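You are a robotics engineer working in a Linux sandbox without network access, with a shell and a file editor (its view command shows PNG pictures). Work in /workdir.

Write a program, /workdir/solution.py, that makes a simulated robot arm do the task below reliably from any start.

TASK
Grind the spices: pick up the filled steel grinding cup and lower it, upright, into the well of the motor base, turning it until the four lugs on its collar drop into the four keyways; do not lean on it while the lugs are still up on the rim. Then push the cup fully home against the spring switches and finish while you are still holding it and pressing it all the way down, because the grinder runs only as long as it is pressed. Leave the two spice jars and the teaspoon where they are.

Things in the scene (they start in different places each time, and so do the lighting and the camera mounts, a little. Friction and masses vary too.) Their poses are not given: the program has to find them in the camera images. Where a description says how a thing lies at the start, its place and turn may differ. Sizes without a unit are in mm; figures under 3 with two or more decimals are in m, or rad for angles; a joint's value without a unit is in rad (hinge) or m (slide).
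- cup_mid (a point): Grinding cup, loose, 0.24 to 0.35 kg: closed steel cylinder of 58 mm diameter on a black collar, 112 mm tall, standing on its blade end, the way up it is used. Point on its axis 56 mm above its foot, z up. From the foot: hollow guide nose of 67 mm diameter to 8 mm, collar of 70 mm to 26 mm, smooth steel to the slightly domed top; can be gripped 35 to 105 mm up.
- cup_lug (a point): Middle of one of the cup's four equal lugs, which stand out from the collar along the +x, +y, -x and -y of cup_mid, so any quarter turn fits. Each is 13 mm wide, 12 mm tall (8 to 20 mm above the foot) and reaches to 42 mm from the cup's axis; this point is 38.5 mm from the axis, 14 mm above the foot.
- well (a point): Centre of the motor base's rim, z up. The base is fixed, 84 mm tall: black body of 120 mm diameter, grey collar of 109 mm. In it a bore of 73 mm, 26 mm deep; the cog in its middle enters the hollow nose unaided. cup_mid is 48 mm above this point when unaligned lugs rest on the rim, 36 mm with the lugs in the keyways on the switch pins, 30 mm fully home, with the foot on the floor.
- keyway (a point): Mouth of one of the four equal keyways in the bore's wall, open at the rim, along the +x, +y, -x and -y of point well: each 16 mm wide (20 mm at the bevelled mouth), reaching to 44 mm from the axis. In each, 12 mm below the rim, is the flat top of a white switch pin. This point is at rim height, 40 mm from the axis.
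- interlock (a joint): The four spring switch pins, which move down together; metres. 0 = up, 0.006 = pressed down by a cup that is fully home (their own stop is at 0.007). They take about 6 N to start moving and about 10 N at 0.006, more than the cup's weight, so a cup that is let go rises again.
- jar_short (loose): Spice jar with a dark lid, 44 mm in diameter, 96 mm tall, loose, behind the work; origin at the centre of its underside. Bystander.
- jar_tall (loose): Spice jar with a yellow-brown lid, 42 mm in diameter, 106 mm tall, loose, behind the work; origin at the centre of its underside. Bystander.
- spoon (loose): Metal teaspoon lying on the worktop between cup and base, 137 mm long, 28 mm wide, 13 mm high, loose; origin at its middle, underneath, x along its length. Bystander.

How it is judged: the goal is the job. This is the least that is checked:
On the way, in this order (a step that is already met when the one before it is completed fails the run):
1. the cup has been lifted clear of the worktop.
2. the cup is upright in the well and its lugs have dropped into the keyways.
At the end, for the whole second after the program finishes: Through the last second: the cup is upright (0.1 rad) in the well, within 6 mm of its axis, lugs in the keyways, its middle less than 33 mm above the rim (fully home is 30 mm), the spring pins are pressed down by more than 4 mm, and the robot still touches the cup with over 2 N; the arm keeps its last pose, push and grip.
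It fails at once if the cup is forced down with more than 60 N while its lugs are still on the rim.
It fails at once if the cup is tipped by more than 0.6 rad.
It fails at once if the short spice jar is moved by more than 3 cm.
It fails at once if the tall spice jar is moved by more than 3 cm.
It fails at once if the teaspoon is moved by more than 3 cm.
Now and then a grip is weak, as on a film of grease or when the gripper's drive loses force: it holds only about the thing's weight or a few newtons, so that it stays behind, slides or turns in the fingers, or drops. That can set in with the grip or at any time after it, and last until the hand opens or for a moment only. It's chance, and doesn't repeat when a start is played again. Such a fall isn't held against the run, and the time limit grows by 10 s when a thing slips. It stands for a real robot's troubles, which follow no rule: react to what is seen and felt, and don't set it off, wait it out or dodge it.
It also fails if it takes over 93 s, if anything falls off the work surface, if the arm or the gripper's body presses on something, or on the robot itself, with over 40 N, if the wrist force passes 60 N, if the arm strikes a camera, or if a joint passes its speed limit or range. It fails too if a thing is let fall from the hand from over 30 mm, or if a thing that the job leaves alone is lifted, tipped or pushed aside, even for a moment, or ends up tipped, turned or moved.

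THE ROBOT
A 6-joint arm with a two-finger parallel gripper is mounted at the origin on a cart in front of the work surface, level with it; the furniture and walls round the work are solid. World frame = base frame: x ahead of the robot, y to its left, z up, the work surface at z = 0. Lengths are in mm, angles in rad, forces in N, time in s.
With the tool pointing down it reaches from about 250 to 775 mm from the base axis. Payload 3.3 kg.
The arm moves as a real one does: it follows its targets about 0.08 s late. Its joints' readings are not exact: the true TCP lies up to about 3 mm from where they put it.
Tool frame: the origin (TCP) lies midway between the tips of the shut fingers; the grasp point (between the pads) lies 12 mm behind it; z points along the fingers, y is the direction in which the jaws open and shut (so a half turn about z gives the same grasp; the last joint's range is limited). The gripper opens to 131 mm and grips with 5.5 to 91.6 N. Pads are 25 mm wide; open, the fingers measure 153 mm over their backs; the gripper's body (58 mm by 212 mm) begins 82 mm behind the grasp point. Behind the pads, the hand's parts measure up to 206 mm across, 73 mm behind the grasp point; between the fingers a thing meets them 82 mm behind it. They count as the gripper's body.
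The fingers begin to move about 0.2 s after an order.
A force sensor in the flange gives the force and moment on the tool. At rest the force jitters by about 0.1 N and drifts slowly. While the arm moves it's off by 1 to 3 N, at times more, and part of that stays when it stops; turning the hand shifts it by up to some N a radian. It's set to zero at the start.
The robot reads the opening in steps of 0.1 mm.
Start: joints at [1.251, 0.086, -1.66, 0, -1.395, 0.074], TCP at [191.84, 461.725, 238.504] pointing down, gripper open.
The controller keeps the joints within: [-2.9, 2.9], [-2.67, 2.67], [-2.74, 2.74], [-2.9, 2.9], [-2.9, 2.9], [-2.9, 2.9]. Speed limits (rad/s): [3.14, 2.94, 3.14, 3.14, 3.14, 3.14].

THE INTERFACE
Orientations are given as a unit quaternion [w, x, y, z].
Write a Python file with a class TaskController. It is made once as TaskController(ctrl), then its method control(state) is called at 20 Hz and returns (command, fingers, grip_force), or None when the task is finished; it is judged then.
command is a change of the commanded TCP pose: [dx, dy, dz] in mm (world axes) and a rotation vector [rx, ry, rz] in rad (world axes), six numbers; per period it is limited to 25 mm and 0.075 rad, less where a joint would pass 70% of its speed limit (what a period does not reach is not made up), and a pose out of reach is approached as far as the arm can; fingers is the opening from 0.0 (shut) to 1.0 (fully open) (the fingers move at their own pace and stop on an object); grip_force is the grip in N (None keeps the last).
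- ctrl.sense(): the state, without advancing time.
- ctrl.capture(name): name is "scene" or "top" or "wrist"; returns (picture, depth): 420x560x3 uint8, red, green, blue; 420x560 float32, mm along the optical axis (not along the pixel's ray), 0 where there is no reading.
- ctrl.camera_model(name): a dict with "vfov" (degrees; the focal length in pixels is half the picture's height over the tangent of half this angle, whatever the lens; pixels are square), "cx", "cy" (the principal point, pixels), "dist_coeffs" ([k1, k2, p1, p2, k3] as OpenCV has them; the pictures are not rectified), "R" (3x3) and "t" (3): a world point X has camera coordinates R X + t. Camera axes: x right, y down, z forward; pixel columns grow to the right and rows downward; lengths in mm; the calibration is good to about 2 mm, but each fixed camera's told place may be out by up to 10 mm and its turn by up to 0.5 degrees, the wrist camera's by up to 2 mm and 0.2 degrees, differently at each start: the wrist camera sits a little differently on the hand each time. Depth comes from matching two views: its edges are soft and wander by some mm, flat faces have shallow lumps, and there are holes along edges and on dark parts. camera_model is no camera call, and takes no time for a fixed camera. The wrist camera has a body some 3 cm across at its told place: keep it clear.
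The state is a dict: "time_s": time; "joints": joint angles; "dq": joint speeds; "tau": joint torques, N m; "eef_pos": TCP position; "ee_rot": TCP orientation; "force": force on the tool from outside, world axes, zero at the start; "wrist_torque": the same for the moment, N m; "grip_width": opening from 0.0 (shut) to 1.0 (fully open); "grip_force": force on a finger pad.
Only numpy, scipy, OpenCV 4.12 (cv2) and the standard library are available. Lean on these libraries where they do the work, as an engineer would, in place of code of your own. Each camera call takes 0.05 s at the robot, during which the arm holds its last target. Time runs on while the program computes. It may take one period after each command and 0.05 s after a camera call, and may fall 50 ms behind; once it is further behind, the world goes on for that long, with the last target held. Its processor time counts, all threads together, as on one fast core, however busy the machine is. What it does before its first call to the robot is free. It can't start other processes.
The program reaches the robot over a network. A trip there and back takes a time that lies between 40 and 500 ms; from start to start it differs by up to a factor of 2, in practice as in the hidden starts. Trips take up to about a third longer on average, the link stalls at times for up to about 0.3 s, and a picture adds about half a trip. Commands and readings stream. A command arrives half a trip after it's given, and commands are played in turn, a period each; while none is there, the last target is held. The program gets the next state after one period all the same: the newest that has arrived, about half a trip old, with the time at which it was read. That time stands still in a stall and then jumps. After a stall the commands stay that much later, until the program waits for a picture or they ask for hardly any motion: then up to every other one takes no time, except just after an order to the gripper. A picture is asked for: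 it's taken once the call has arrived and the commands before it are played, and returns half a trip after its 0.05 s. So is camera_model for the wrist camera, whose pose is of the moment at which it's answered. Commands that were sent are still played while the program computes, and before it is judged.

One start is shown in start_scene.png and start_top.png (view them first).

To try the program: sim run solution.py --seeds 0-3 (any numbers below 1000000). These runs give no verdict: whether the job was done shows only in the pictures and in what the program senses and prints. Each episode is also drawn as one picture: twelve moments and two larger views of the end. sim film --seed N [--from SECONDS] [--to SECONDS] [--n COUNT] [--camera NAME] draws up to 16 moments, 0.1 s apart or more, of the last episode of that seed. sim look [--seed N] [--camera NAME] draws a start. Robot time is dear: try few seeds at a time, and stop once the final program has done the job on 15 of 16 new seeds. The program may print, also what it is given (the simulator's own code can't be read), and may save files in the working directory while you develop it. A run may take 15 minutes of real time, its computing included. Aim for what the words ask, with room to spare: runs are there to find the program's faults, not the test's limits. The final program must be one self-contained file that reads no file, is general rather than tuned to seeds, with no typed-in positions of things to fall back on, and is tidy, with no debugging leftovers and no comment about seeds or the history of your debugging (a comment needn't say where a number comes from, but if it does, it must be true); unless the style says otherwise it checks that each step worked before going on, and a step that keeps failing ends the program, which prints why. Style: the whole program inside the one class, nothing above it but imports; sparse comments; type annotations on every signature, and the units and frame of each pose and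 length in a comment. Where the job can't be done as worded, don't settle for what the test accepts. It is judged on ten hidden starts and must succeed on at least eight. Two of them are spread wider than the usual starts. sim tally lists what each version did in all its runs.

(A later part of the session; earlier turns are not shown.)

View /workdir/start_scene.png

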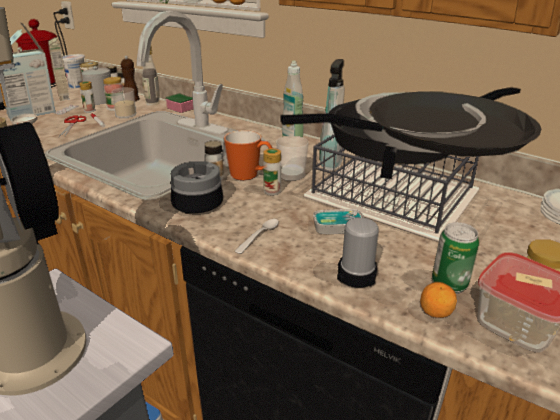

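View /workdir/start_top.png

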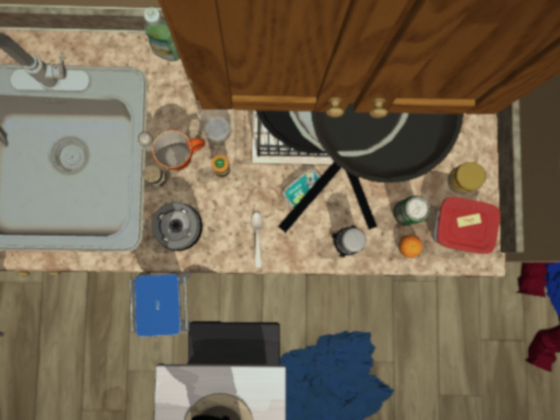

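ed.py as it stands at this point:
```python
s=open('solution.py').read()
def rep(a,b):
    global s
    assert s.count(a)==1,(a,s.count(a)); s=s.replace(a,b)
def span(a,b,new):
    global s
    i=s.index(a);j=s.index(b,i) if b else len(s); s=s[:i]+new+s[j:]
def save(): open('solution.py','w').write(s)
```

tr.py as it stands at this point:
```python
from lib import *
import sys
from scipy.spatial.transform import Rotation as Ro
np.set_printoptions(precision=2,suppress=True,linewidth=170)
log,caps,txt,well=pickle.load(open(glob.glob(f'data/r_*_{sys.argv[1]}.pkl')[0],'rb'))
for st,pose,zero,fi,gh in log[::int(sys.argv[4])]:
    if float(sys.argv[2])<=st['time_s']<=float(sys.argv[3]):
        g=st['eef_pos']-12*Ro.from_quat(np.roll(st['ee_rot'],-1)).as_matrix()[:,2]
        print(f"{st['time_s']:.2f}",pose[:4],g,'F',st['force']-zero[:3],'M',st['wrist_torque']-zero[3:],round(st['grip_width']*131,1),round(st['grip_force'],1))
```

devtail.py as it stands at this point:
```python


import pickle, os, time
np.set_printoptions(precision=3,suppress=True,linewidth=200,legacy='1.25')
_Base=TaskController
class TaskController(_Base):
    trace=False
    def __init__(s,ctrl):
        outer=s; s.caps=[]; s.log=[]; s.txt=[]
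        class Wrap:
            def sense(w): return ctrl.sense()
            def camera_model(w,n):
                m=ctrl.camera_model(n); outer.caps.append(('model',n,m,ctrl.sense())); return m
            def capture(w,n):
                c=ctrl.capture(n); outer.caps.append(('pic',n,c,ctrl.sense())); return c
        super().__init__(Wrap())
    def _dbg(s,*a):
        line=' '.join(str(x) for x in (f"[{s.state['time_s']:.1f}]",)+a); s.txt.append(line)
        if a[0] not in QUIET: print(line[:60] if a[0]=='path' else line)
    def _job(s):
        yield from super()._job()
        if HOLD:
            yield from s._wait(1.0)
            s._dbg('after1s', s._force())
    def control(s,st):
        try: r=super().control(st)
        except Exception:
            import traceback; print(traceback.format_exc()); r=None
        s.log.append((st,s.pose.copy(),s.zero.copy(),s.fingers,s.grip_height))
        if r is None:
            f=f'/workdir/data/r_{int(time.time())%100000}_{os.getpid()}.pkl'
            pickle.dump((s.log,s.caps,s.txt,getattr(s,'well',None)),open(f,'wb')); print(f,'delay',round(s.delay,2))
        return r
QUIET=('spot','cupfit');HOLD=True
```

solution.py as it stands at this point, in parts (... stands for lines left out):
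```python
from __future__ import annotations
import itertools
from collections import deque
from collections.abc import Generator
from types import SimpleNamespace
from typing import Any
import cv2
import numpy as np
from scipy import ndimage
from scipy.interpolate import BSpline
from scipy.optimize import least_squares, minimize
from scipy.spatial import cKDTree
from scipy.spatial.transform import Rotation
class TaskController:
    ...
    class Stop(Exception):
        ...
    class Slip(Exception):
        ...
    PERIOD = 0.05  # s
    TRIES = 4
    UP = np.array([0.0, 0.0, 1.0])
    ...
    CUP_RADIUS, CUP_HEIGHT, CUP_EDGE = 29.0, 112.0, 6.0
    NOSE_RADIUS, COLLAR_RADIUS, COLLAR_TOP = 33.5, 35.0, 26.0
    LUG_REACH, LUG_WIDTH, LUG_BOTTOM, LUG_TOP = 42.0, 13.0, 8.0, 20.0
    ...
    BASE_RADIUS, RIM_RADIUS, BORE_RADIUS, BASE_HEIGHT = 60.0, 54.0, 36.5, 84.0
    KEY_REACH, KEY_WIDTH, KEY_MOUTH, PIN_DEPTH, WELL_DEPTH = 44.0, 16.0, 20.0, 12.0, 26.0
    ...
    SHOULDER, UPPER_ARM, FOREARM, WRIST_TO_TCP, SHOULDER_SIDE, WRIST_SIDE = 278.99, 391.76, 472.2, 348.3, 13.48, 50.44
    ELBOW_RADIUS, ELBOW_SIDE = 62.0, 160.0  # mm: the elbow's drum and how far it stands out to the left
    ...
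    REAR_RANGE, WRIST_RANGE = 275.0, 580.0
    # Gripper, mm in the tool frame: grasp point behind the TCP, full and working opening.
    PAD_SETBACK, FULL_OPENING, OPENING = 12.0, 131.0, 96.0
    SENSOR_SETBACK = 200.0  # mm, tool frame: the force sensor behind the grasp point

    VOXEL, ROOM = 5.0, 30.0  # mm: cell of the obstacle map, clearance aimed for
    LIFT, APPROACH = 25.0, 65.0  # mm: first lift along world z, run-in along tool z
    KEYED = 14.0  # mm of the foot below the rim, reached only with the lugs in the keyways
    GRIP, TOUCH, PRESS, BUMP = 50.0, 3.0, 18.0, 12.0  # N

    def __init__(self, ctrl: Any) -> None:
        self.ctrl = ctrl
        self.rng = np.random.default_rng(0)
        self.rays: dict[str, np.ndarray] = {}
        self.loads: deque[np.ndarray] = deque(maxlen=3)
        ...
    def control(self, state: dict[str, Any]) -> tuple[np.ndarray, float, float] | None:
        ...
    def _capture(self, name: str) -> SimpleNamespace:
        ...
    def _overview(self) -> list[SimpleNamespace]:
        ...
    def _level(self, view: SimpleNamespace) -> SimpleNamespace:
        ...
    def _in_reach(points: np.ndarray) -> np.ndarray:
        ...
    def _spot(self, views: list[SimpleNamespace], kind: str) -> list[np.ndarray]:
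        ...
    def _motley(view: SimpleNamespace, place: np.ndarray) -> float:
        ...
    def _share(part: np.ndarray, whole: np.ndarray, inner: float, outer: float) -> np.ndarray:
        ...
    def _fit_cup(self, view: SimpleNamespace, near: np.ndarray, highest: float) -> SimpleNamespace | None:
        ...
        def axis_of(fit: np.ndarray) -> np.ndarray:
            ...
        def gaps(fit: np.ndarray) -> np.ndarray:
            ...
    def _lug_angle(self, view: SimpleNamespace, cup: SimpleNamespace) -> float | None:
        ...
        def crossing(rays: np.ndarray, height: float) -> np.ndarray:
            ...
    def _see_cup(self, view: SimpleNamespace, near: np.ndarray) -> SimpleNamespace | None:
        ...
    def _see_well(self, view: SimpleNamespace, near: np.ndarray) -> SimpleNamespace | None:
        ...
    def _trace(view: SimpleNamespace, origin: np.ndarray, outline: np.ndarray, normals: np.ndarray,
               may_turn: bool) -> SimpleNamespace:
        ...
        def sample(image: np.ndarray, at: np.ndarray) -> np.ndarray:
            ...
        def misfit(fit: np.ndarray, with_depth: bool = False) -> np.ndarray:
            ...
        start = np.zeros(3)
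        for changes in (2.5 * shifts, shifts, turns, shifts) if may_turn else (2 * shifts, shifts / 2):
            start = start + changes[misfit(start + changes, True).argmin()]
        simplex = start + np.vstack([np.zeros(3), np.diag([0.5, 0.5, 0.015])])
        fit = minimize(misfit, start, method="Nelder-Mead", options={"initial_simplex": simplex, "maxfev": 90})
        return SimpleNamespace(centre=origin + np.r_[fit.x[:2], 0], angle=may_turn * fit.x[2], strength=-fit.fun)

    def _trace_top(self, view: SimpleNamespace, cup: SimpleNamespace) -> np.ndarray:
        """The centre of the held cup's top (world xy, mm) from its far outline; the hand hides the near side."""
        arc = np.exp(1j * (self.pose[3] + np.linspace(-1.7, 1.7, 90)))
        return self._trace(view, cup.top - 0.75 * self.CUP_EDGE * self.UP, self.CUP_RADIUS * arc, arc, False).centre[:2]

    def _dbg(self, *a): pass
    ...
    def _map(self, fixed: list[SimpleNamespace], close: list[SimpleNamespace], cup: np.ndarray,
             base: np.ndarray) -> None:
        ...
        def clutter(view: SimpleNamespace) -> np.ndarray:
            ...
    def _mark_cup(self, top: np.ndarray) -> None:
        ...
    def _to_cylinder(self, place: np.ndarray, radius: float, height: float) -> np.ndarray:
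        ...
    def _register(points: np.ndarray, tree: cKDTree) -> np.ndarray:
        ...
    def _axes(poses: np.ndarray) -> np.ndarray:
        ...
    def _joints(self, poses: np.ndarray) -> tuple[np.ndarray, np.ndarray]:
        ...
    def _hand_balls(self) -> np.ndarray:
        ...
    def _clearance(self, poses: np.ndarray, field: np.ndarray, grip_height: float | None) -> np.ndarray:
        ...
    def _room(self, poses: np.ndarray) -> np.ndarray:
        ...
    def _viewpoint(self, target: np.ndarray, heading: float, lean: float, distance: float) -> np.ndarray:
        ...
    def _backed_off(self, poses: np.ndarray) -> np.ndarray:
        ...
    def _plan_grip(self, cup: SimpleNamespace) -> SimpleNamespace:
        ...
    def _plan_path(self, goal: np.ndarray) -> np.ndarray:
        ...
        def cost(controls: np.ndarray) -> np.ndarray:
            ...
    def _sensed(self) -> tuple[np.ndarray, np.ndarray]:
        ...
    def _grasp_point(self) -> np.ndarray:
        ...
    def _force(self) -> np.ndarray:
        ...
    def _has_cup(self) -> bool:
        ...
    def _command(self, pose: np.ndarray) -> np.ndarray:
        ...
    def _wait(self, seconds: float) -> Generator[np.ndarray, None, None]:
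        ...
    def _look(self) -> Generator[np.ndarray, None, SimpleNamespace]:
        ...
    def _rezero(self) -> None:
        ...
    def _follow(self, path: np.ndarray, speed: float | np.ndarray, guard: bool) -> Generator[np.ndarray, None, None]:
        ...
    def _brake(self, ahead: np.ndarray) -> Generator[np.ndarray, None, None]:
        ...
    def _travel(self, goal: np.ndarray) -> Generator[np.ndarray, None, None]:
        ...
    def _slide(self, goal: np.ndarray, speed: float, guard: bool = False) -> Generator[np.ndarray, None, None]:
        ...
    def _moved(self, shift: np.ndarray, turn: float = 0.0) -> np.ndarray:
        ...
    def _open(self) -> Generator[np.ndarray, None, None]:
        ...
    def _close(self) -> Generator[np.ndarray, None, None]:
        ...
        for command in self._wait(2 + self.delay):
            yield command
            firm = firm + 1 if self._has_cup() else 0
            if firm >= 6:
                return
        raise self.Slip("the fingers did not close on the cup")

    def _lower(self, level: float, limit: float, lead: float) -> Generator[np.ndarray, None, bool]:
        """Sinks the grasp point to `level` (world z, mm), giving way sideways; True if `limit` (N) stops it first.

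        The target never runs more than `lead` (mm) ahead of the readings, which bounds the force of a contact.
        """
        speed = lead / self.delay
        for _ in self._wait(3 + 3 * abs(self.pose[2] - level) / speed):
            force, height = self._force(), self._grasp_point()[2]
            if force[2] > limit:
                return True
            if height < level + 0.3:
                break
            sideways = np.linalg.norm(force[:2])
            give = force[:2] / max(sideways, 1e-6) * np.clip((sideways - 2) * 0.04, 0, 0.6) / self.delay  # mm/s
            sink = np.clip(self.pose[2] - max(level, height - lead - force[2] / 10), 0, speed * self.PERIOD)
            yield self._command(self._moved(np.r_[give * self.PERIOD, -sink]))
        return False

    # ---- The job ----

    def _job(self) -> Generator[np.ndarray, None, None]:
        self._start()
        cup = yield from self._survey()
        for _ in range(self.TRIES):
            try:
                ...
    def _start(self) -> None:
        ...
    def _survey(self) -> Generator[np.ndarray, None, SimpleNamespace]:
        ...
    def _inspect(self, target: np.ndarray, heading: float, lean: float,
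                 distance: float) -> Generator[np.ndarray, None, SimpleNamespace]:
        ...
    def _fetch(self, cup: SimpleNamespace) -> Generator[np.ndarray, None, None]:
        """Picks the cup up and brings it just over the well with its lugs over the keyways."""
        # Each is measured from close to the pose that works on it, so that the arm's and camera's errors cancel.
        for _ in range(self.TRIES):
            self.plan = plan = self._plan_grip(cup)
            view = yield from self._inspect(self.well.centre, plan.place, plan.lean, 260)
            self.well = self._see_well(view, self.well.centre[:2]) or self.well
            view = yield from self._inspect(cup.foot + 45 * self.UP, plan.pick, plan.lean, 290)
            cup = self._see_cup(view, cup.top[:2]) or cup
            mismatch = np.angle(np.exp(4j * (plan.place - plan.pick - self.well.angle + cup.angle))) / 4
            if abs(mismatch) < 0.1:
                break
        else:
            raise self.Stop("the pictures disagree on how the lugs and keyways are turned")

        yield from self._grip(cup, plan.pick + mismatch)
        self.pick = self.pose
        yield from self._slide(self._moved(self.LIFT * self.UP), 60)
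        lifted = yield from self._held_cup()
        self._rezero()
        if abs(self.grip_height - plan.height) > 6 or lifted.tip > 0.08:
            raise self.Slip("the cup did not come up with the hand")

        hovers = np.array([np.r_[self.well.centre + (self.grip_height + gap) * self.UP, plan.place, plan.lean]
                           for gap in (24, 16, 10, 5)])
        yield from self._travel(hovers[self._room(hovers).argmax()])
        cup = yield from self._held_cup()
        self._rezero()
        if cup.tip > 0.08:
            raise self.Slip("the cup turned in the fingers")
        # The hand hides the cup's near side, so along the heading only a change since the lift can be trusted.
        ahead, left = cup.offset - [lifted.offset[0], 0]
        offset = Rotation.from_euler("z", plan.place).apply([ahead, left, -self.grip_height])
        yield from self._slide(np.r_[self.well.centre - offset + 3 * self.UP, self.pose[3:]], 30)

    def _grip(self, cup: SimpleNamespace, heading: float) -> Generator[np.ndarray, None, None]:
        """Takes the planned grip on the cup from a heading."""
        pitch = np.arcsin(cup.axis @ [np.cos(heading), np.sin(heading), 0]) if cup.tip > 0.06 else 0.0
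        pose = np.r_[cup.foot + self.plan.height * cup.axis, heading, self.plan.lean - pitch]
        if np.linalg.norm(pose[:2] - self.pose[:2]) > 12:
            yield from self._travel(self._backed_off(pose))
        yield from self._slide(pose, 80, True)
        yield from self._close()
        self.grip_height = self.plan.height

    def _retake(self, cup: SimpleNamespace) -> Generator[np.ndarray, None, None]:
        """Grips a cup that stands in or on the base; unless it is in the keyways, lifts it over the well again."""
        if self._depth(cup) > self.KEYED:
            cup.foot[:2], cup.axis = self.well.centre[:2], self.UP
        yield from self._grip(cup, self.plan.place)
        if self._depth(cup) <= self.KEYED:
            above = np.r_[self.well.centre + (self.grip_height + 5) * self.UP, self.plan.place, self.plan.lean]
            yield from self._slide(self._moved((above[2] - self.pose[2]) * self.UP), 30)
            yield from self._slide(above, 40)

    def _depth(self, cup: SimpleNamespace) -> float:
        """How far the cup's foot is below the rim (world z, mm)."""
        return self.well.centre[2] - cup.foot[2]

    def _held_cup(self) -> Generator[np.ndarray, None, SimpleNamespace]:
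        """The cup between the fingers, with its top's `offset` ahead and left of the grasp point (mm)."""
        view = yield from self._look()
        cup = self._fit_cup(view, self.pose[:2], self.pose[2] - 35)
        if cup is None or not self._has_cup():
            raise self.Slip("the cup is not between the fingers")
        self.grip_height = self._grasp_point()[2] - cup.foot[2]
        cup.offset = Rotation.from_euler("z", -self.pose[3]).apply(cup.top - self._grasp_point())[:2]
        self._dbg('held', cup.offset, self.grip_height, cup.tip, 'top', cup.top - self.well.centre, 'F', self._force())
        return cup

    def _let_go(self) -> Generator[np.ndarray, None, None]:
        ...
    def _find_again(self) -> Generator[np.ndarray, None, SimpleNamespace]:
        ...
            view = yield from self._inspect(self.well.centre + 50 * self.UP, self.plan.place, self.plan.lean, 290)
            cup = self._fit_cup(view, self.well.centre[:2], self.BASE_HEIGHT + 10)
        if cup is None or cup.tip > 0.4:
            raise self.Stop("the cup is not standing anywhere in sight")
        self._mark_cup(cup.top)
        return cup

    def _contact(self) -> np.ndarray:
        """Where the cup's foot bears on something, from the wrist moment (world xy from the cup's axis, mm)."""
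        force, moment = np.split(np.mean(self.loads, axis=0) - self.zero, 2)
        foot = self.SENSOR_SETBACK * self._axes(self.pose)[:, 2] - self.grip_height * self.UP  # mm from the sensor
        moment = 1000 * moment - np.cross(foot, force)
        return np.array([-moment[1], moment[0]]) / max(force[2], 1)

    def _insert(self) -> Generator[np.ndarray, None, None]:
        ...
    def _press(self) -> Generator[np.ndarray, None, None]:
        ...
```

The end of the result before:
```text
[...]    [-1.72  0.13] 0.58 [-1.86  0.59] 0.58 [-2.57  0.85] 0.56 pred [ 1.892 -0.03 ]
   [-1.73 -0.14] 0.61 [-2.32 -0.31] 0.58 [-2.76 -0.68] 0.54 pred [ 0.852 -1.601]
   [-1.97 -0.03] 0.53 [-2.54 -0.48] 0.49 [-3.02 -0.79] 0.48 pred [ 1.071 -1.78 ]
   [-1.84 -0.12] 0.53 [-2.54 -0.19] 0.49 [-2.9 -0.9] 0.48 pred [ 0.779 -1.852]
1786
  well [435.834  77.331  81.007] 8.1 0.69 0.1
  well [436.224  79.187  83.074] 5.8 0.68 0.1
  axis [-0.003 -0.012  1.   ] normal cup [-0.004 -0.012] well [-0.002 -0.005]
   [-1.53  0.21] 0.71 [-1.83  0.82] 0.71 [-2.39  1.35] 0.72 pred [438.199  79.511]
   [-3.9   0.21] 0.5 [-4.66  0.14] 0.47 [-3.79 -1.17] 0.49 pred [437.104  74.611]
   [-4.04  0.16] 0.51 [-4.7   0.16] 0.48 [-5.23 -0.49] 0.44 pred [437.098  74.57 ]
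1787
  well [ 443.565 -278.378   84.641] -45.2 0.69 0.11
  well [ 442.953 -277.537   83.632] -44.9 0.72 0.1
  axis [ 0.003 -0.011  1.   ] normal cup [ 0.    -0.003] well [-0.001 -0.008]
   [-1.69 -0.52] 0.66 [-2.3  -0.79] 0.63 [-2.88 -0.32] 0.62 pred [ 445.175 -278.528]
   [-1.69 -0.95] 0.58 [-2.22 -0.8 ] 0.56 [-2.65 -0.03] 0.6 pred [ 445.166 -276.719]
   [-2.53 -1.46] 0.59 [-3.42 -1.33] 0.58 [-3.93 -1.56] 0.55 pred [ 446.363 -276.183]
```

```bash
cd /workdir; python3 - <<'E'
from ed import *
span("    def _trace_top(","    def _dbg",'''    def _foot_offset(self, view: SimpleNamespace, top: np.ndarray, axis: np.ndarray) -> np.ndarray:
        """The held cup's foot ahead and left of the grasp point (mm), from its top (world, mm) and its axis.

        In the hand, depth shows only the flat top, so the top's far outline is traced to place it sideways.
        """
        arc = np.exp(1j * (self.pose[3] + np.linspace(-1.7, 1.7, 90)))
        shoulder = self._trace(view, top - 0.75 * self.CUP_EDGE * self.UP, (self.CUP_RADIUS - 0.7) * arc, arc, False)
        foot = shoulder.centre - self.CUP_HEIGHT * axis
        return Rotation.from_euler("z", -self.pose[3]).apply(foot - self._grasp_point())[:2]

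''')
rep("""        cup.offset = Rotation.from_euler("z", -self.pose[3]).apply(cup.top - self._grasp_point())[:2]
""","""        cup.view = view
""")
rep("self._dbg('held', cup.offset, self.grip_height, cup.tip, 'top', cup.top - self.well.centre, 'F', self._force())","self._dbg('held', round(self.grip_height,1), round(cup.tip,3), 'depth', round(self._depth(cup),1), 'F', self._force(), 'at', self._grasp_point())")
rep("The cup between the fingers, with its top's `offset` ahead and left of the grasp point (mm).","The cup between the fingers, with the `view` of it; updates the grip height.")
rep("""        hovers = np.array(""","""        offset = self._foot_offset(lifted.view, lifted.top, cup.axis if cup.tip < 0.02 else self.UP)
        hovers = np.array(""")
span("        # The hand hides the cup's near side","    def _grip(",'''        yield from self._align(offset)

    def _align(self, offset: np.ndarray) -> Generator[np.ndarray, None, None]:
        """Centres the cup's foot, `offset` ahead and left of the grasp point (mm), just over the well."""
        foot = Rotation.from_euler("z", self.pose[3]).apply(np.r_[offset, -self.grip_height])
        self._dbg('offset', offset)
        yield from self._slide(np.r_[self.well.centre - foot + 3 * self.UP, self.pose[3:]], 35)

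''')
rep("(self.grip_height + 5) * self.UP, self.plan.place","(self.grip_height + 7) * self.UP, self.plan.place")
rep("""            yield from self._slide(above, 40)
""","""            yield from self._slide(above, 40)
            cup = yield from self._held_cup()
            if self._depth(cup) > -2:
                raise self.Slip("the cup did not come up with the hand")
            yield from self._align(self._foot_offset(cup.view, cup.top, self.UP))
""")
span("    def _lower(","    # ---- The job",'''    def _give(self, force: np.ndarray) -> np.ndarray:
        """The velocity (world xy, mm/s) that gives way to the sideways part of a force (N)."""
        size = np.linalg.norm(force[:2])
        return force[:2] / max(size, 1) * np.clip(0.12 * (size - 1.5), 0, 0.8) / self.delay

    def _sink(self, push: float, lead: float) -> float:
        """This period's descent (world z, mm) towards a push (N), at most `lead` (mm) before its effect is felt."""
        force = self._force()[2]
        if self._grasp_point()[2] - self.pose[2] > lead + 0.7 + max(force, 0) / 5:
            return 0.0
        share = 1.0 if force < 1.2 else np.clip(0.13 * (push - force), -0.4, 1)
        return share * lead / self.delay * self.PERIOD

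    def _lower(self, level: float, limit: float, lead: float) -> Generator[np.ndarray, None, None]:
        """Sinks the grasp point to `level` (world z, mm) or until `limit` (N) is felt; `lead` (mm) as in _sink."""
        for _ in self._wait(12):
            if self._force()[2] > limit or self.pose[2] < level:
                return
            step = np.r_[self._give(self._force()) * self.PERIOD, -self._sink(limit + 3, lead)]
            yield self._command(self._moved(step))

''')
span("    def _contact(",None,'''    def _foot_load(self) -> tuple[np.ndarray, np.ndarray]:
        """The force (N) on the held cup and the moment (N mm) about the centre of its foot, world axes."""
        force, moment = np.split(np.mean(self.loads, axis=0) - self.zero, 2)
        foot = self.SENSOR_SETBACK * self._axes(self.pose)[:, 2] - self.grip_height * self.UP  # mm from the sensor
        return force, 1000 * moment - np.cross(foot, force)

    def _insert(self) -> Generator[np.ndarray, None, None]:
        """Lowers the cup until its lugs are seen to be in the keyways, turning it further each time it catches."""
        if self.well.centre[2] + self.grip_height - self.pose[2] > self.KEYED:
            return
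        yield from self._wait(self.delay)
        self.zero = np.mean(self.loads, axis=0)
        self._dbg('insert', self.pose)
        for turn in (0.0, 0.12, -0.12, 0.24, -0.24):
            yield from self._feel_in(self.plan.place + turn)
            if self._depth((yield from self._held_cup())) > self.KEYED:
                return
        yield from self._slide(self._moved(3 * self.UP), 20)
        raise self.Stop("the lugs do not drop into the keyways")

    def _feel_in(self, heading: float) -> Generator[np.ndarray, None, None]:
        """Sinks the cup with a light touch; while it rests on the rim, slides it off and turns it to a heading."""
        patience = 3 + abs(heading - self.pose[3]) / self.SEARCH_RATE  # s
        caught, mark = 0.0, -np.inf  # s in contact since the foot passed this depth below the rim (mm)
        for _ in self._wait(patience + 15):
            depth = self.well.centre[2] + self.grip_height - self._grasp_point()[2]
            if depth > self.KEYED + 1 or caught > patience or not self._has_cup():
                return
            if depth > mark + 1:
                caught, mark = 0.0, depth
            force, moment = self._foot_load()
            drift = self._give(force)
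            spin = np.sign(moment[2]) * np.clip((abs(moment[2]) - 100) / 4000, 0, 0.04)  # rad/s
            if force[2] > self.TOUCH:
                caught += self.PERIOD
                if depth < self.LUG_BOTTOM + 3:
                    contact = np.array([-moment[1], moment[0]]) / force[2]  # mm from the cup's axis, world xy
                    drift -= contact / max(np.linalg.norm(contact), 25) / self.delay
                    spin += np.clip(heading - self.pose[3], -self.SEARCH_RATE, self.SEARCH_RATE)
            push = np.interp(depth, [self.LUG_BOTTOM + 2.5, self.LUG_BOTTOM + 5], [2 * self.TOUCH, 12])
            yield self._command(self._moved(np.r_[drift * self.PERIOD, -self._sink(push, 1.3)], spin * self.PERIOD))

    def _press(self) -> Generator[np.ndarray, None, None]:
        """Pushes well past the springs' force, and checks by sight and by force that the cup stays on the floor."""
        for push in (self.PRESS, self.PRESS + 8):
            home = self.well.centre[2] - self.WELL_DEPTH + self.grip_height  # mm, world z of the grasp point
            yield from self._lower(home - 6, push, 1.6)
            cup = yield from self._held_cup()
            if self._depth(cup) > self.WELL_DEPTH - 2 and self._force()[2] > self.PRESS - 1:
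                return
            if self._force()[2] < 7 or self.grip_height < 50:
                break
        raise self.Slip("the cup does not stay fully home")
''')
rep("50.0, 3.0, 18.0, 12.0  # N","50.0, 3.0, 16.0, 12.0  # N\n    SEARCH_RATE = 0.06  # rad/s")
save()
E
sed -i "s/QUIET=('spot','cupfit')/QUIET=('spot','cupfit','lug','path')/" devtail.py
cat solution.py devtail.py > dev.py; sim run dev.py --seeds 2,3,4,13
```

```text
seed 2: ran (42.29 s, 1.46 s of it while the program computed)
  peaks (forces smoothed over 0.04 s; joint_speed as a share of its limit): {'wrist_N': 34.08, 'joint_speed': 0.48}
  printed:
    [8.8] well [ 428.714 -275.375   83.675] -37.82188489422704 0.6888935659999244
    [8.8] plan namespace(merit=-10.726616015301325, lean=0.55, height=74.0, pick=-0.2617993877991494, place=-0.3459571553555898, rooms=(37.497524, 25.495098))
    [11.1] well [ 426.486 -274.469   80.666] -38.50832118551646 0.6986537200336463
    [18.6] held 74.5 0.018 depth 57.5 F [ 0.399  0.085 -2.801] at [558.483  20.115  97.685]
    [22.5] held 74.6 0.017 depth -23.9 F [-0.229 -0.085  0.284] at [ 426.423 -274.4    179.174]
    [22.5] offset [-2.518  0.21 ]
    [23.9] insert [ 428.783 -275.521  158.311   -0.346    0.55 ]
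    [34.1] held 74.6 0.019 depth 16.1 F [ 0.454 -1.575  0.954] at [ 428.788 -275.608  139.142]
    [39.6] held 74.5 0.018 depth 24.9 F [-15.133   9.799  31.685] at [ 429.526 -275.915  130.23 ]
    The cup is held fully home.
    [40.6] after1s [-15.071   9.775  31.724]
    /workdir/data/r_19591_2182.pkl delay 0.62
seed 3: ran (53.48 s, 1.55 s of it while the program computed)
  peaks (forces smoothed over 0.04 s; joint_speed as a share of its limit): {'wrist_N': 28.51, 'joint_speed': 0.52}
  printed:
    [10.0] well [435.785  77.943  80.977] 8.212323097916803 0.6866496792994743
    [10.0] plan namespace(merit=-19.875886462604456, lean=0.82, height=74.0, pick=-0.1308996938995747, place=-1.4274642494986676, rooms=(26.925823, 85.146935))
    [12.6] well [435.631  78.432  83.037] 5.477257547076811 0.6728561514263304
    [22.4] held 72.5 0.004 depth 58.2 F [ 0.09  -0.097 -3.466] at [ 517.625 -260.739   97.381]
    [29.2] held 72.3 0.005 depth -23.8 F [-0.597 -0.4    0.074] at [435.517  78.429 179.124]
    [29.2] offset [-2.171  1.883]
    [30.6] insert [434.078  76.015 158.309  -1.427   0.82 ]
    [45.4] held 72.3 0.014 depth 15.4 F [ 0.505 -4.686  3.08 ] at [435.773  78.777 139.909]
    [50.8] held 72.2 0.002 depth 26.2 F [-11.563   6.837  29.026] at [436.594  75.979 129.046]
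    The cup is held fully home.
    [51.8] after1s [-11.65    6.901  28.903]
    /workdir/data/r_19600_2186.pkl delay 0.6
seed 4: ran (43.92 s, 1.35 s of it while the program computed)
  peaks (forces smoothed over 0.04 s; joint_speed as a share of its limit): {'wrist_N': 36.89, 'joint_speed': 0.47}
  printed:
    [9.0] well [ 458.632 -258.945   82.303] -39.50099595871792 0.7171305884650708
    [9.0] plan namespace(merit=-7.6819082018410665, lean=0.65, height=74.0, pick=0.6544984694978735, place=-0.06110390657864326, rooms=(44.49832, 32.0))
    [11.0] well [ 457.305 -259.898   82.322] -37.998766456437465 0.738590406959967
    [18.5] held 73.9 0.01 depth 59.3 F [ 0.143 -0.192 -3.719] at [482.858  74.349  96.91 ]
    [22.7] held 73.9 0.017 depth -23.3 F [0.348 2.276 0.183] at [ 457.087 -259.954  179.499]
    [22.7] offset [-2.029  0.638]
    [24.1] insert [ 459.291 -260.659  159.221   -0.061    0.65 ]
    [34.5] held 73.8 0.018 depth 16.0 F [-0.035  0.747  0.289] at [ 459.447 -260.645  140.212]
    [41.2] held 73.7 0.006 depth 26.7 F [-19.119   8.197  33.538] at [ 459.883 -260.702  129.366]
    The cup is held fully home.
    [42.2] after1s [-19.192   8.277  33.37 ]
    /workdir/data/r_19595_2185.pkl delay 0.62
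seed 13: ran (59.0 s, 1.68 s of it while the program computed)
  peaks (forces smoothed over 0.04 s; joint_speed as a share of its limit): {'wrist_N': 44.62, 'joint_speed': 0.53}
  printed:
    [10.0] well [435.429 137.155  80.304] -22.11614923785516 0.6726775391311004
    [10.0] plan namespace(merit=-11.094676869572178, lean=0.65, height=74.0, pick=-0.6544984694978735, place=0.652471282873619, rooms=(29.313904, 131.24405))
    [14.2] well [436.37  143.244  81.374] -22.27635098319066 0.6726026577431463
    [23.4] held 72.8 0.013 depth 57.8 F [ 0.089  0.223 -3.728] at [ 475.81  -124.294   96.332]
    [28.0] held 73.1 0.017 depth -23.6 F [-2.238 -2.642  0.793] at [436.301 143.376 178.048]
    [28.0] offset [-2.273  0.11 ]
    [29.5] insert [438.242 144.536 157.45    0.652   0.65 ]
    [42.5] held 72.8 0.03 depth 15.9 F [0.146 0.118 0.125] at [436.992 144.216 138.287]
    [51.2] held 64.1 0.005 depth 23.4 F [-1.558 -0.73   8.631] at [437.327 143.809 122.042]
    [56.2] held 60.3 0.008 depth 25.5 F [-21.496 -10.553  39.188] at [437.76  143.924 116.156]
    The cup is held fully home.
    [57.1] after1s [-21.572 -10.608  39.348]
    /workdir/data/r_19609_2187.pkl delay 0.73
seed 2 drawn, picture: /workdir/pics/film_19_2.png
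seed 3 drawn, picture: /workdir/pics/film_19_3.png
seed 4 drawn, picture: /workdir/pics/film_19_4.png
seed 13 drawn, picture: /workdir/pics/film_19_13.png
4 run
```

View /workdir/pics/film_19_13.png

```bash
cd /workdir; python3 tr.py 2187 30 57 9 | cut -c1-125; echo; python3 tr.py 2186 31 51 9| cut -c1-115; echo;  python3 tr.py 2185 37.5 41.5 3| cut -c1-115
```

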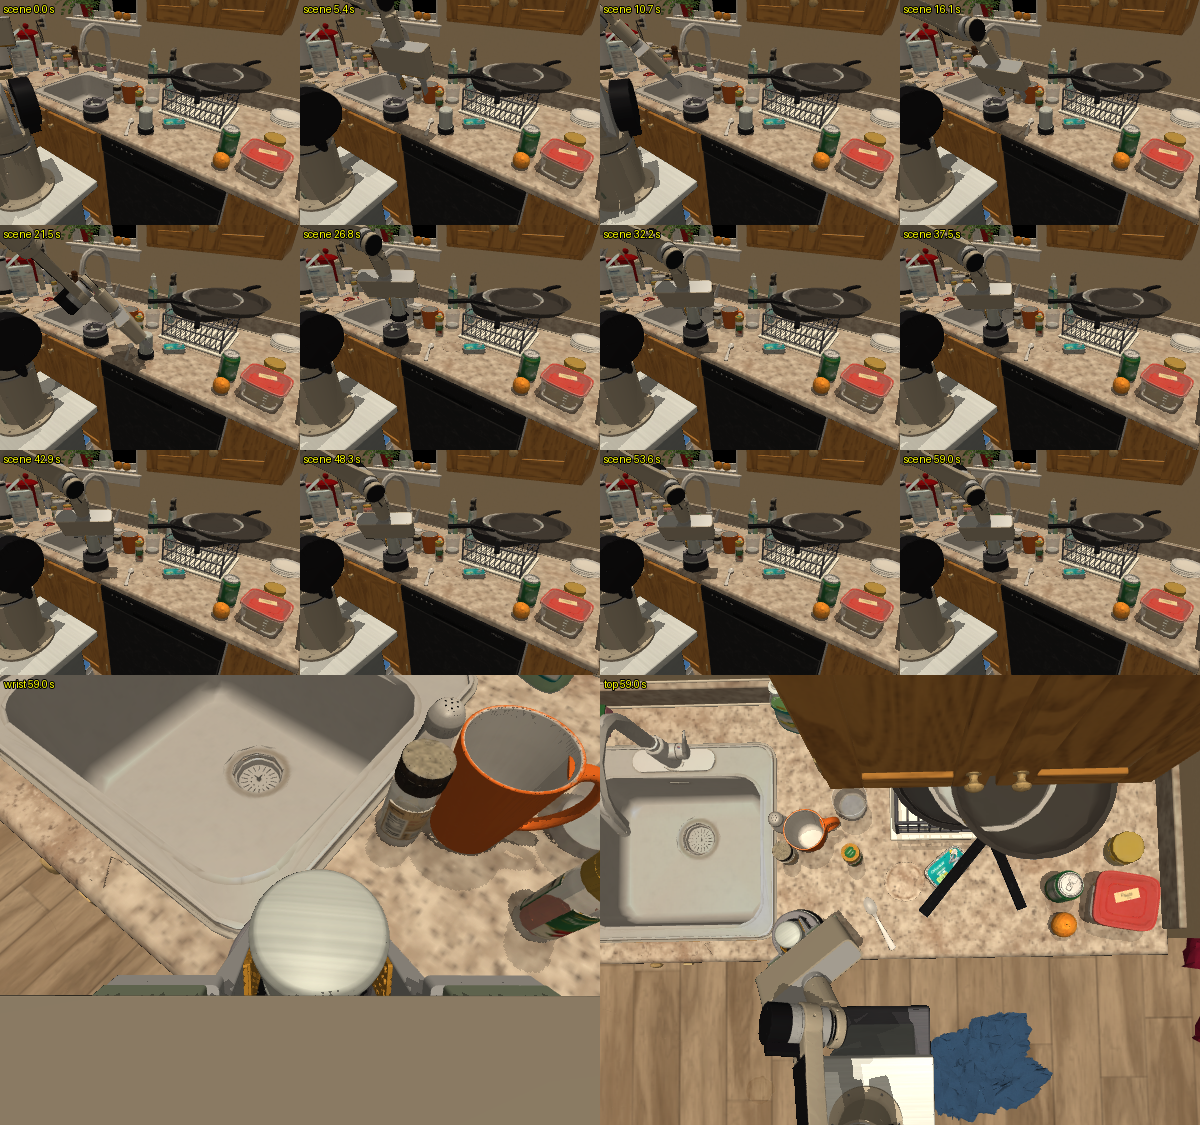

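```text
30.25 [438.24 144.54 155.94   0.65] [438.11 144.66 156.83] F [ 0.22 -0.07  0.02] M [ 0.    0.01 -0.  ] 57.4 50.0
30.71 [438.24 144.54 155.15   0.65] [438.79 144.49 157.21] F [-0.16 -0.25  0.18] M [-0.02  0.02  0.  ] 57.4 50.0
31.16 [438.24 144.54 154.44   0.65] [438.41 144.44 155.88] F [ 0.01 -0.02  0.49] M [-0.01  0.01  0.01] 57.4 50.0
31.59 [438.24 144.54 153.64   0.65] [438.3  144.41 154.8 ] F [ 0.13 -0.05  0.27] M [-0.02  0.01  0.01] 57.4 50.0
32.06 [438.24 144.54 152.84   0.65] [438.29 144.4  153.93] F [ 0.3  -0.31  0.51] M [-0.02  0.04  0.01] 57.4 50.0
32.51 [438.24 144.54 152.04   0.65] [438.29 144.42 153.14] F [ 0.66 -0.16  0.55] M [-0.02  0.02  0.02] 57.4 50.0
32.96 [438.24 144.54 151.25   0.65] [438.27 144.41 152.33] F [ 0.25 -0.07  0.72] M [-0.01  0.04  0.01] 57.4 50.0
33.41 [438.24 144.54 150.45   0.65] [438.27 144.41 151.54] F [ 0.03 -0.16  0.46] M [-0.02  0.04  0.01] 57.4 50.0
33.86 [438.24 144.54 149.65   0.65] [438.27 144.4  150.73] F [-0.09  0.07  0.78] M [-0.02  0.04  0.01] 57.4 50.0
34.30 [438.24 144.54 148.85   0.65] [438.28 144.41 149.97] F [-0.46  0.09  0.57] M [-0.01  0.05  0.  ] 57.4 50.0
34.76 [438.24 144.54 148.05   0.65] [438.28 144.41 149.15] F [-0.53  0.32  0.34] M [-0.02  0.05 -0.  ] 57.4 50.0
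35.20 [438.24 144.54 147.26   0.65] [438.28 144.41 148.36] F [-0.06  0.08  0.31] M [-0.01  0.05  0.01] 57.4 50.0
35.64 [438.24 144.54 146.46   0.65] [438.28 144.42 147.59] F [-0.37  0.16  0.7 ] M [-0.01  0.06  0.  ] 57.4 50.0
36.11 [438.24 144.54 145.66   0.65] [438.28 144.42 146.77] F [-0.19 -0.16  0.45] M [-0.01  0.06  0.01] 57.4 50.0
36.55 [438.24 144.54 144.86   0.65] [438.28 144.41 145.97] F [ 0.13 -0.2   0.09] M [-0.01  0.07  0.02] 57.4 50.0
37.01 [438.24 144.54 144.11   0.65] [438.36 144.45 145.31] F [-1.65 -0.46  2.45] M [0.07 0.08 0.07] 57.4 50.0
37.46 [437.67 144.39 144.01   0.65] [438.66 144.5  144.88] F [-3.09 -0.62  6.33] M [ 0.4  -0.11  0.18] 57.4 50.0
37.91 [436.98 144.34 143.98   0.65] [438.02 144.28 143.57] F [-1.49 -1.    3.58] M [ 0.06 -0.24 -0.07] 57.3 50.0
38.35 [436.97 144.34 143.25   0.65] [437.17 144.14 142.57] F [-0.05  0.29  0.05] M [-0.02  0.04 -0.01] 57.3 50.0
38.80 [436.97 144.34 142.45   0.65] [437.13 144.13 143.59] F [0.31 0.06 0.12] M [0.01 0.01 0.  ] 57.3 50.0
39.24 [436.97 144.34 141.65   0.65] [436.79 144.14 143.22] F [-0.13 -0.27  0.38] M [0. 0. 0.] 57.3 50.0
39.70 [436.97 144.34 140.94   0.65] [437.07 144.34 142.59] F [-0.2  -0.15  0.19] M [-0.    0.02 -0.01] 57.3 50.0
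40.13 [436.97 144.34 140.15   0.65] [436.93 144.35 141.18] F [-0.05  0.01  0.08] M [-0.01  0.   -0.01] 57.3 50.0
40.61 [436.97 144.34 139.35   0.65] [437.04 144.16 140.46] F [ 0.13 -0.2   0.23] M [-0.    0.    0.01] 57.3 50.0
41.06 [436.97 144.34 138.55   0.65] [437.02 144.21 139.65] F [0.26 0.18 0.24] M [ 0.   -0.   -0.01] 57.3 50.0
41.51 [436.97 144.34 138.37   0.65] [437.02 144.21 138.85] F [0.45 0.17 0.02] M [-0.01  0.    0.  ] 57.3 50.0
42.80 [436.97 144.34 137.61   0.65] [436.98 144.21 138.27] F [0.09 0.26 0.31] M [0.   0.01 0.01] 57.3 50.0
43.25 [436.97 144.34 136.63   0.65] [437.26 144.28 138.35] F [0.15 0.17 0.24] M [0.01 0.   0.  ] 57.3 50.0
43.69 [436.97 144.34 135.65   0.65] [437.04 144.15 137.02] F [0.   0.48 0.01] M [-0.01  0.02 -0.  ] 57.3 50.0
44.15 [436.97 144.34 134.66   0.65] [437.01 144.21 136.02] F [ 0.15 -0.2   0.12] M [-0.01  0.02 -0.01] 57.3 50.0
44.58 [436.97 144.34 133.68   0.65] [437.21 144.35 135.35] F [-0.    0.11  1.93] M [ 0.2  -0.07  0.03] 57.3 50.0
45.05 [436.97 144.34 132.7    0.65] [437.65 144.26 134.75] F [1.17 0.94 5.74] M [ 0.7  -0.64  0.05] 57.3 50.0
45.50 [437.03 144.36 131.72   0.65] [437.48 144.17 133.49] F [3.34 1.1  6.7 ] M [ 0.76 -1.1  -0.08] 57.3 50.0
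45.94 [437.18 144.39 130.74   0.65] [437.3  144.13 132.34] F [3.72 0.29 7.46] M [ 0.68 -1.31 -0.21] 57.3 50.0
46.39 [437.37 144.4  129.76   0.65] [437.18 144.18 131.15] F [ 2.89 -1.2   5.96] M [ 0.25 -0.99 -0.32] 57.4 50.0
46.84 [437.45 144.29 128.77   0.65] [436.94 144.12 129.76] F [ 0.88 -3.68  7.87] M [-0.09 -0.79 -0.4 ] 57.4 50.0
47.27 [437.45 144.09 127.79   0.65] [437.22 144.29 129.04] F [-0.88 -3.81  7.99] M [-0.04 -0.56 -0.27] 57.4 50.0
47.73 [437.4  143.94 126.81   0.65] [437.48 144.23 128.28] F [-1.05 -2.72  8.46] M [ 0.34 -0.47 -0.12] 57.4 50.0
48.20 [437.36 143.89 125.83   0.65] [437.5  144.07 127.33] F [-1.34 -1.96  8.94] M [ 0.56 -0.49 -0.02] 57.4 50.0
48.64 [437.35 143.87 124.85   0.65] [437.47 144.   126.39] F [-1.18 -1.5   9.1 ] M [ 0.61 -0.5  -0.  ] 57.4 50.0
49.09 [437.35 143.86 123.86   0.65] [437.43 143.96 125.39] F [-0.97 -1.1   8.71] M [ 0.59 -0.5  -0.03] 57.4 50.0
49.54 [437.34 143.85 122.88   0.65] [437.4  143.94 124.38] F [-1.14 -1.64  8.3 ] M [ 0.56 -0.48 -0.03] 57.4 50.0
50.00 [437.33 143.84 122.12   0.65] [437.36 143.88 123.33] F [-1.11 -0.89  8.51] M [ 0.6  -0.46 -0.01] 57.4 50.0
51.27 [437.33 143.84 121.9    0.65] [437.32 143.82 122.04] F [-1.47 -0.86  8.56] M [ 0.66 -0.45  0.02] 57.4 50.0
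51.73 [437.32 143.84 120.92   0.65] [437.31 143.83 122.03] F [-1.49 -0.56  8.57] M [ 0.65 -0.44  0.01] 57.4 50.0
52.18 [437.3  143.83 119.94   0.65] [437.36 143.86 121.29] F [-1.7  -1.36  8.45] M [ 0.56 -0.46 -0.05] 57.4 50.0
52.62 [437.29 143.82 118.96   0.65] [437.32 143.81 120.34] F [-1.14 -0.94  8.46] M [ 0.62 -0.44  0.01] 57.4 50.0
53.08 [437.28 143.82 117.97   0.65] [437.28 143.75 119.3 ] F [-1.22 -0.69  8.71] M [ 0.64 -0.44  0.01] 57.4 50.0
53.52 [437.27 143.81 116.99   0.65] [437.26 143.74 118.32] F [-1.74 -1.05  8.81] M [ 0.61 -0.42  0.01] 57.4 50.0
53.98 [437.24 143.79 116.01   0.65] [437.27 143.74 117.39] F [-1.34 -1.16  9.33] M [ 0.65 -0.42  0.02] 57.4 50.0
54.42 [437.21 143.77 115.03   0.65] [437.28 143.76 116.49] F [-2.16 -1.13  9.84] M [ 0.66 -0.41  0.  ] 57.4 50.0
54.88 [436.96 143.65 114.23   0.65] [437.46 143.84 116.27] F [-13.27  -6.56  26.75] M [ 1.12 -0.05  0.35] 57.4 50.0
56.17 [436.96 143.65 114.23   0.65] [437.76 143.92 116.16] F [-21.61 -10.52  39.16] M [1.63 0.15 0.72] 57.4 50.1
56.60 [436.96 143.65 114.23   0.65] [437.76 143.94 116.16] F [-21.26 -10.52  39.18] M [1.61 0.15 0.7 ] 57.4 50.1

31.38 [434.08  76.02 156.47  -1.43] [434.2   76.19 158.03] F [-0.12  0.38  0.21] M [0.   0.01 0.  ] 57.4 50.0
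31.82 [434.08  76.02 155.49  -1.43] [434.32  76.34 157.  ] F [-0.04  0.22  0.44] M [-0.   -0.01  0.01] 57.4 50.0
32.27 [434.08  76.02 154.52  -1.43] [434.14  76.09 155.85] F [-0.22  0.3   0.06] M [-0.    0.   -0.01] 57.4 50.0
32.73 [434.08  76.02 153.54  -1.43] [434.09  76.09 154.84] F [-0.27  0.1   0.28] M [-0.01  0.01  0.01] 57.4 50.0
33.18 [434.08  76.02 152.57  -1.43] [434.05  76.11 153.82] F [-0.17  0.41  0.19] M [ 0.    0.01 -0.01] 57.4 50.0
33.62 [434.08  76.02 151.59  -1.43] [434.09  76.11 152.9 ] F [-0.08  0.19  0.1 ] M [-0.01 -0.01  0.01] 57.4 50.0
34.08 [434.08  76.02 150.62  -1.43] [434.15  76.16 151.95] F [0.53 0.45 0.24] M [ 0.   -0.1   0.08] 57.4 50.0
34.52 [434.08  76.02 149.64  -1.43] [434.17  76.13 151.  ] F [0.97 1.11 0.71] M [ 0.02 -0.17  0.12] 57.4 50.0
34.98 [434.08  76.02 148.67  -1.43] [434.17  76.16 150.01] F [1.16 1.1  1.03] M [ 0.01 -0.24  0.19] 57.4 50.0
35.42 [434.08  76.02 147.69  -1.43] [434.14  76.14 149.02] F [1.32 1.13 1.18] M [-0.   -0.31  0.23] 57.4 50.0
35.88 [434.12  76.04 146.98  -1.43] [434.17  76.03 148.04] F [2.08 1.04 1.54] M [ 0.01 -0.41  0.32] 57.4 50.0
36.33 [434.18  76.09 146.42  -1.43] [434.2   76.   147.31] F [1.82 1.51 1.57] M [-0.01 -0.44  0.34] 57.4 50.0
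36.77 [434.23  76.13 145.87  -1.43] [434.21  76.04 146.72] F [2.07 1.41 1.57] M [ 0.   -0.43  0.35] 57.4 50.0
37.23 [434.3   76.17 145.31  -1.43] [434.24  76.09 146.14] F [1.92 1.41 1.51] M [-0.04 -0.43  0.34] 57.4 50.0
37.67 [434.37  76.22 144.84  -1.43] [434.29  76.13 145.68] F [1.71 1.47 2.64] M [-0.19 -0.35  0.27] 57.4 50.0
38.12 [434.43  76.84 144.51  -1.43] [434.42  76.16 145.27] F [1.02 1.78 4.12] M [-0.5  -0.32  0.24] 57.4 50.0
38.56 [434.55  77.67 144.54  -1.43] [434.51  76.09 144.93] F [2.29 3.61 9.34] M [-0.86 -0.58  0.48] 57.4 50.0
39.02 [434.87  78.72 144.93  -1.43] [434.59  76.   144.75] F [ 2.42  6.46 13.65] M [-1.13 -0.68  0.55] 57.4 50.0
39.47 [435.27  79.6  145.1   -1.42] [434.97  76.29 144.03] F [6.65 3.04 3.97] M [-0.17 -1.45  1.3 ] 57.4 50.0
39.93 [435.62  79.66 144.45  -1.4 ] [434.95  77.01 143.73] F [ 4.36 -1.6   1.23] M [-0.48 -1.02  0.87] 57.4 50.0
40.38 [435.79  79.53 143.48  -1.4 ] [435.22  78.88 143.65] F [ 3.02 -4.61 -1.09] M [-0.85 -0.7   0.44] 57.4 50.0
40.83 [435.99  79.23 142.51  -1.4 ] [435.45  78.89 143.49] F [ 2.56 -4.53  1.88] M [-1.17 -0.56  0.3 ] 57.4 50.0
41.27 [436.12  78.94 141.65  -1.4 ] [435.56  78.85 143.2 ] F [ 1.76 -5.01  3.1 ] M [-1.38 -0.45  0.18] 57.4 50.0
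41.73 [436.23  78.63 140.72  -1.4 ] [435.67  78.89 142.78] F [ 1.36 -5.06  2.92] M [-1.41 -0.39  0.07] 57.4 50.0
42.18 [436.31  78.3  139.75  -1.4 ] [435.71  78.89 142.29] F [ 0.92 -5.17  3.2 ] M [-1.46 -0.34 -0.02] 57.4 50.0
42.62 [436.37  77.97 139.1   -1.4 ] [435.73  78.85 141.76] F [ 0.57 -5.02  2.91] M [-1.49 -0.28 -0.09] 57.4 50.0
43.08 [436.41  77.65 138.66  -1.4 ] [435.76  78.83 141.37] F [ 0.3  -4.93  3.09] M [-1.51 -0.25 -0.16] 57.4 50.0
43.52 [436.43  77.33 138.34  -1.4 ] [435.76  78.82 141.09] F [ 0.03 -5.08  3.21] M [-1.5  -0.19 -0.2 ] 57.4 50.0
43.98 [436.46  77.01 137.9   -1.4 ] [435.75  78.82 140.59] F [ 0.84 -5.13  3.36] M [-1.48 -0.38 -0.09] 57.4 50.0
44.43 [436.49  76.79 137.69  -1.4 ] [435.77  78.8  140.13] F [ 0.6  -5.09  3.29] M [-1.48 -0.31 -0.14] 57.4 50.0
45.48 [436.5   76.7  137.29  -1.4 ] [435.76  78.77 139.9 ] F [ 0.41 -4.65  3.  ] M [-1.46 -0.31 -0.15] 57.4 50.0
45.92 [436.53  76.41 136.89  -1.4 ] [435.76  78.76 139.89] F [ 0.08 -4.72  3.25] M [-1.47 -0.22 -0.2 ] 57.4 50.0
46.38 [436.53  76.2  135.69  -1.4 ] [436.32  78.06 137.45] F [-0.19  0.12  0.35] M [-0.1   0.08 -0.03] 57.4 50.0
46.83 [436.53  76.2  134.49  -1.4 ] [436.53  76.53 136.03] F [-0.08  0.27  0.21] M [-0.01  0.05  0.  ] 57.4 50.0
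47.29 [436.53  76.2  133.29  -1.4 ] [436.54  76.19 135.12] F [-1.54  0.88  3.83] M [-0.4   0.13 -0.18] 57.4 50.0
47.74 [436.45  76.23 132.09  -1.4 ] [436.56  76.19 133.85] F [-2.04  0.08  6.88] M [-0.91  0.05 -0.27] 57.4 50.0
48.19 [436.41  76.23 130.89  -1.4 ] [436.55  76.21 132.55] F [-1.64  0.04  7.46] M [-1.07 -0.02 -0.24] 57.4 50.0
48.64 [436.4   76.23 129.69  -1.4 ] [436.53  76.22 131.34] F [-1.86  0.04  8.44] M [-1.23 -0.14 -0.23] 57.4 50.0
49.08 [436.4   76.23 128.49  -1.4 ] [436.52  76.21 130.21] F [-1.58  0.16  8.95] M [-1.33 -0.16 -0.23] 57.4 50.0
49.52 [436.4   76.23 127.29  -1.4 ] [436.52  76.19 129.14] F [-2.27  0.45 10.92] M [-1.51 -0.15 -0.29] 57.4 50.0
49.99 [436.34  76.25 126.97  -1.4 ] [436.59  76.03 129.07] F [-9.38  5.47 25.08] M [-2.83  0.78 -1.24] 57.4 50.0

37.62 [ 458.87 -260.32  131.55   -0.06] [ 459.88 -260.66  134.3 ] F [-4.72  3.52  9.23] M [ 0.6  -0.24  0.29] 57.3 
37.77 [ 458.76 -260.24  131.16   -0.06] [ 459.88 -260.62  134.27] F [-4.92  2.99  8.76] M [ 0.53 -0.1   0.18] 57.3 
37.91 [ 458.65 -260.16  130.77   -0.06] [ 459.81 -260.66  134.04] F [-4.86  3.39  8.95] M [ 0.64 -0.31  0.31] 57.3 
38.07 [ 458.56 -260.08  130.38   -0.06] [ 459.74 -260.65  133.57] F [-4.11  3.13  9.15] M [ 0.63 -0.41  0.31] 57.3 
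38.22 [ 458.47 -260.02  129.99   -0.06] [ 459.68 -260.66  133.26] F [-3.71  2.82  9.46] M [ 0.58 -0.48  0.3 ] 57.3 
38.37 [ 458.4  -259.97  129.6    -0.06] [ 459.65 -260.64  132.96] F [-3.17  2.46  9.18] M [ 0.55 -0.56  0.33] 57.3 
38.52 [ 458.35 -259.92  129.21   -0.06] [ 459.61 -260.63  132.63] F [-2.88  2.42  9.02] M [ 0.54 -0.62  0.28] 57.3 
38.67 [ 458.31 -259.89  128.82   -0.06] [ 459.58 -260.63  132.31] F [-2.15  2.07  9.12] M [ 0.51 -0.69  0.3 ] 57.3 
38.83 [ 458.28 -259.86  128.43   -0.06] [ 459.55 -260.63  131.97] F [-2.17  1.97  8.78] M [ 0.52 -0.75  0.29] 57.3 
38.97 [ 458.25 -259.83  128.05   -0.06] [ 459.56 -260.63  131.69] F [-1.68  1.98  8.48] M [ 0.5  -0.8   0.29] 57.4 
39.12 [ 458.23 -259.81  127.66   -0.06] [ 459.54 -260.62  131.35] F [-1.28  2.07  9.09] M [ 0.49 -0.85  0.29] 57.4 
39.27 [ 458.22 -259.79  127.27   -0.06] [ 459.52 -260.63  130.99] F [-1.37  2.07  9.19] M [ 0.49 -0.87  0.28] 57.4 
39.42 [ 458.2  -259.77  126.88   -0.06] [ 459.54 -260.63  130.66] F [-1.58  1.96  9.48] M [ 0.48 -0.9   0.29] 57.4 
39.57 [ 458.19 -259.75  126.49   -0.06] [ 459.52 -260.61  130.29] F [-1.4   1.8   9.28] M [ 0.49 -0.91  0.29] 57.4 
39.72 [ 458.17 -259.73  126.1    -0.06] [ 459.53 -260.62  129.97] F [-1.15  1.74  9.65] M [ 0.5  -0.92  0.29] 57.4 
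39.87 [ 458.16 -259.7   125.71   -0.06] [ 459.54 -260.62  129.64] F [-1.65  2.11  9.84] M [ 0.5  -0.94  0.3 ] 57.4 
40.02 [ 458.13 -259.67  125.33   -0.06] [ 459.59 -260.62  129.4 ] F [-4.56  2.68 14.56] M [ 0.64 -1.01  0.37] 57.4 
40.17 [ 458.06 -259.63  125.18   -0.06] [ 459.64 -260.65  129.39] F [-7.44  4.04 18.28] M [ 0.86 -0.94  0.46] 57.4 
40.32 [ 458.06 -259.63  125.18   -0.06] [ 459.69 -260.66  129.36] F [-11.08   5.27  23.56] M [ 1.06 -0.91  0.55] 57
40.48 [ 458.06 -259.63  125.18   -0.06] [ 459.77 -260.67  129.35] F [-15.02   6.36  28.52] M [ 1.3  -0.89  0.68] 57
41.24 [ 458.06 -259.63  125.18   -0.06] [ 459.88 -260.7   129.37] F [-19.     8.09  33.81] M [ 1.64 -0.74  0.78] 57
41.38 [ 458.06 -259.63  125.18   -0.06] [ 459.88 -260.7   129.35] F [-19.2    8.31  33.39] M [ 1.62 -0.74  0.79] 57
```

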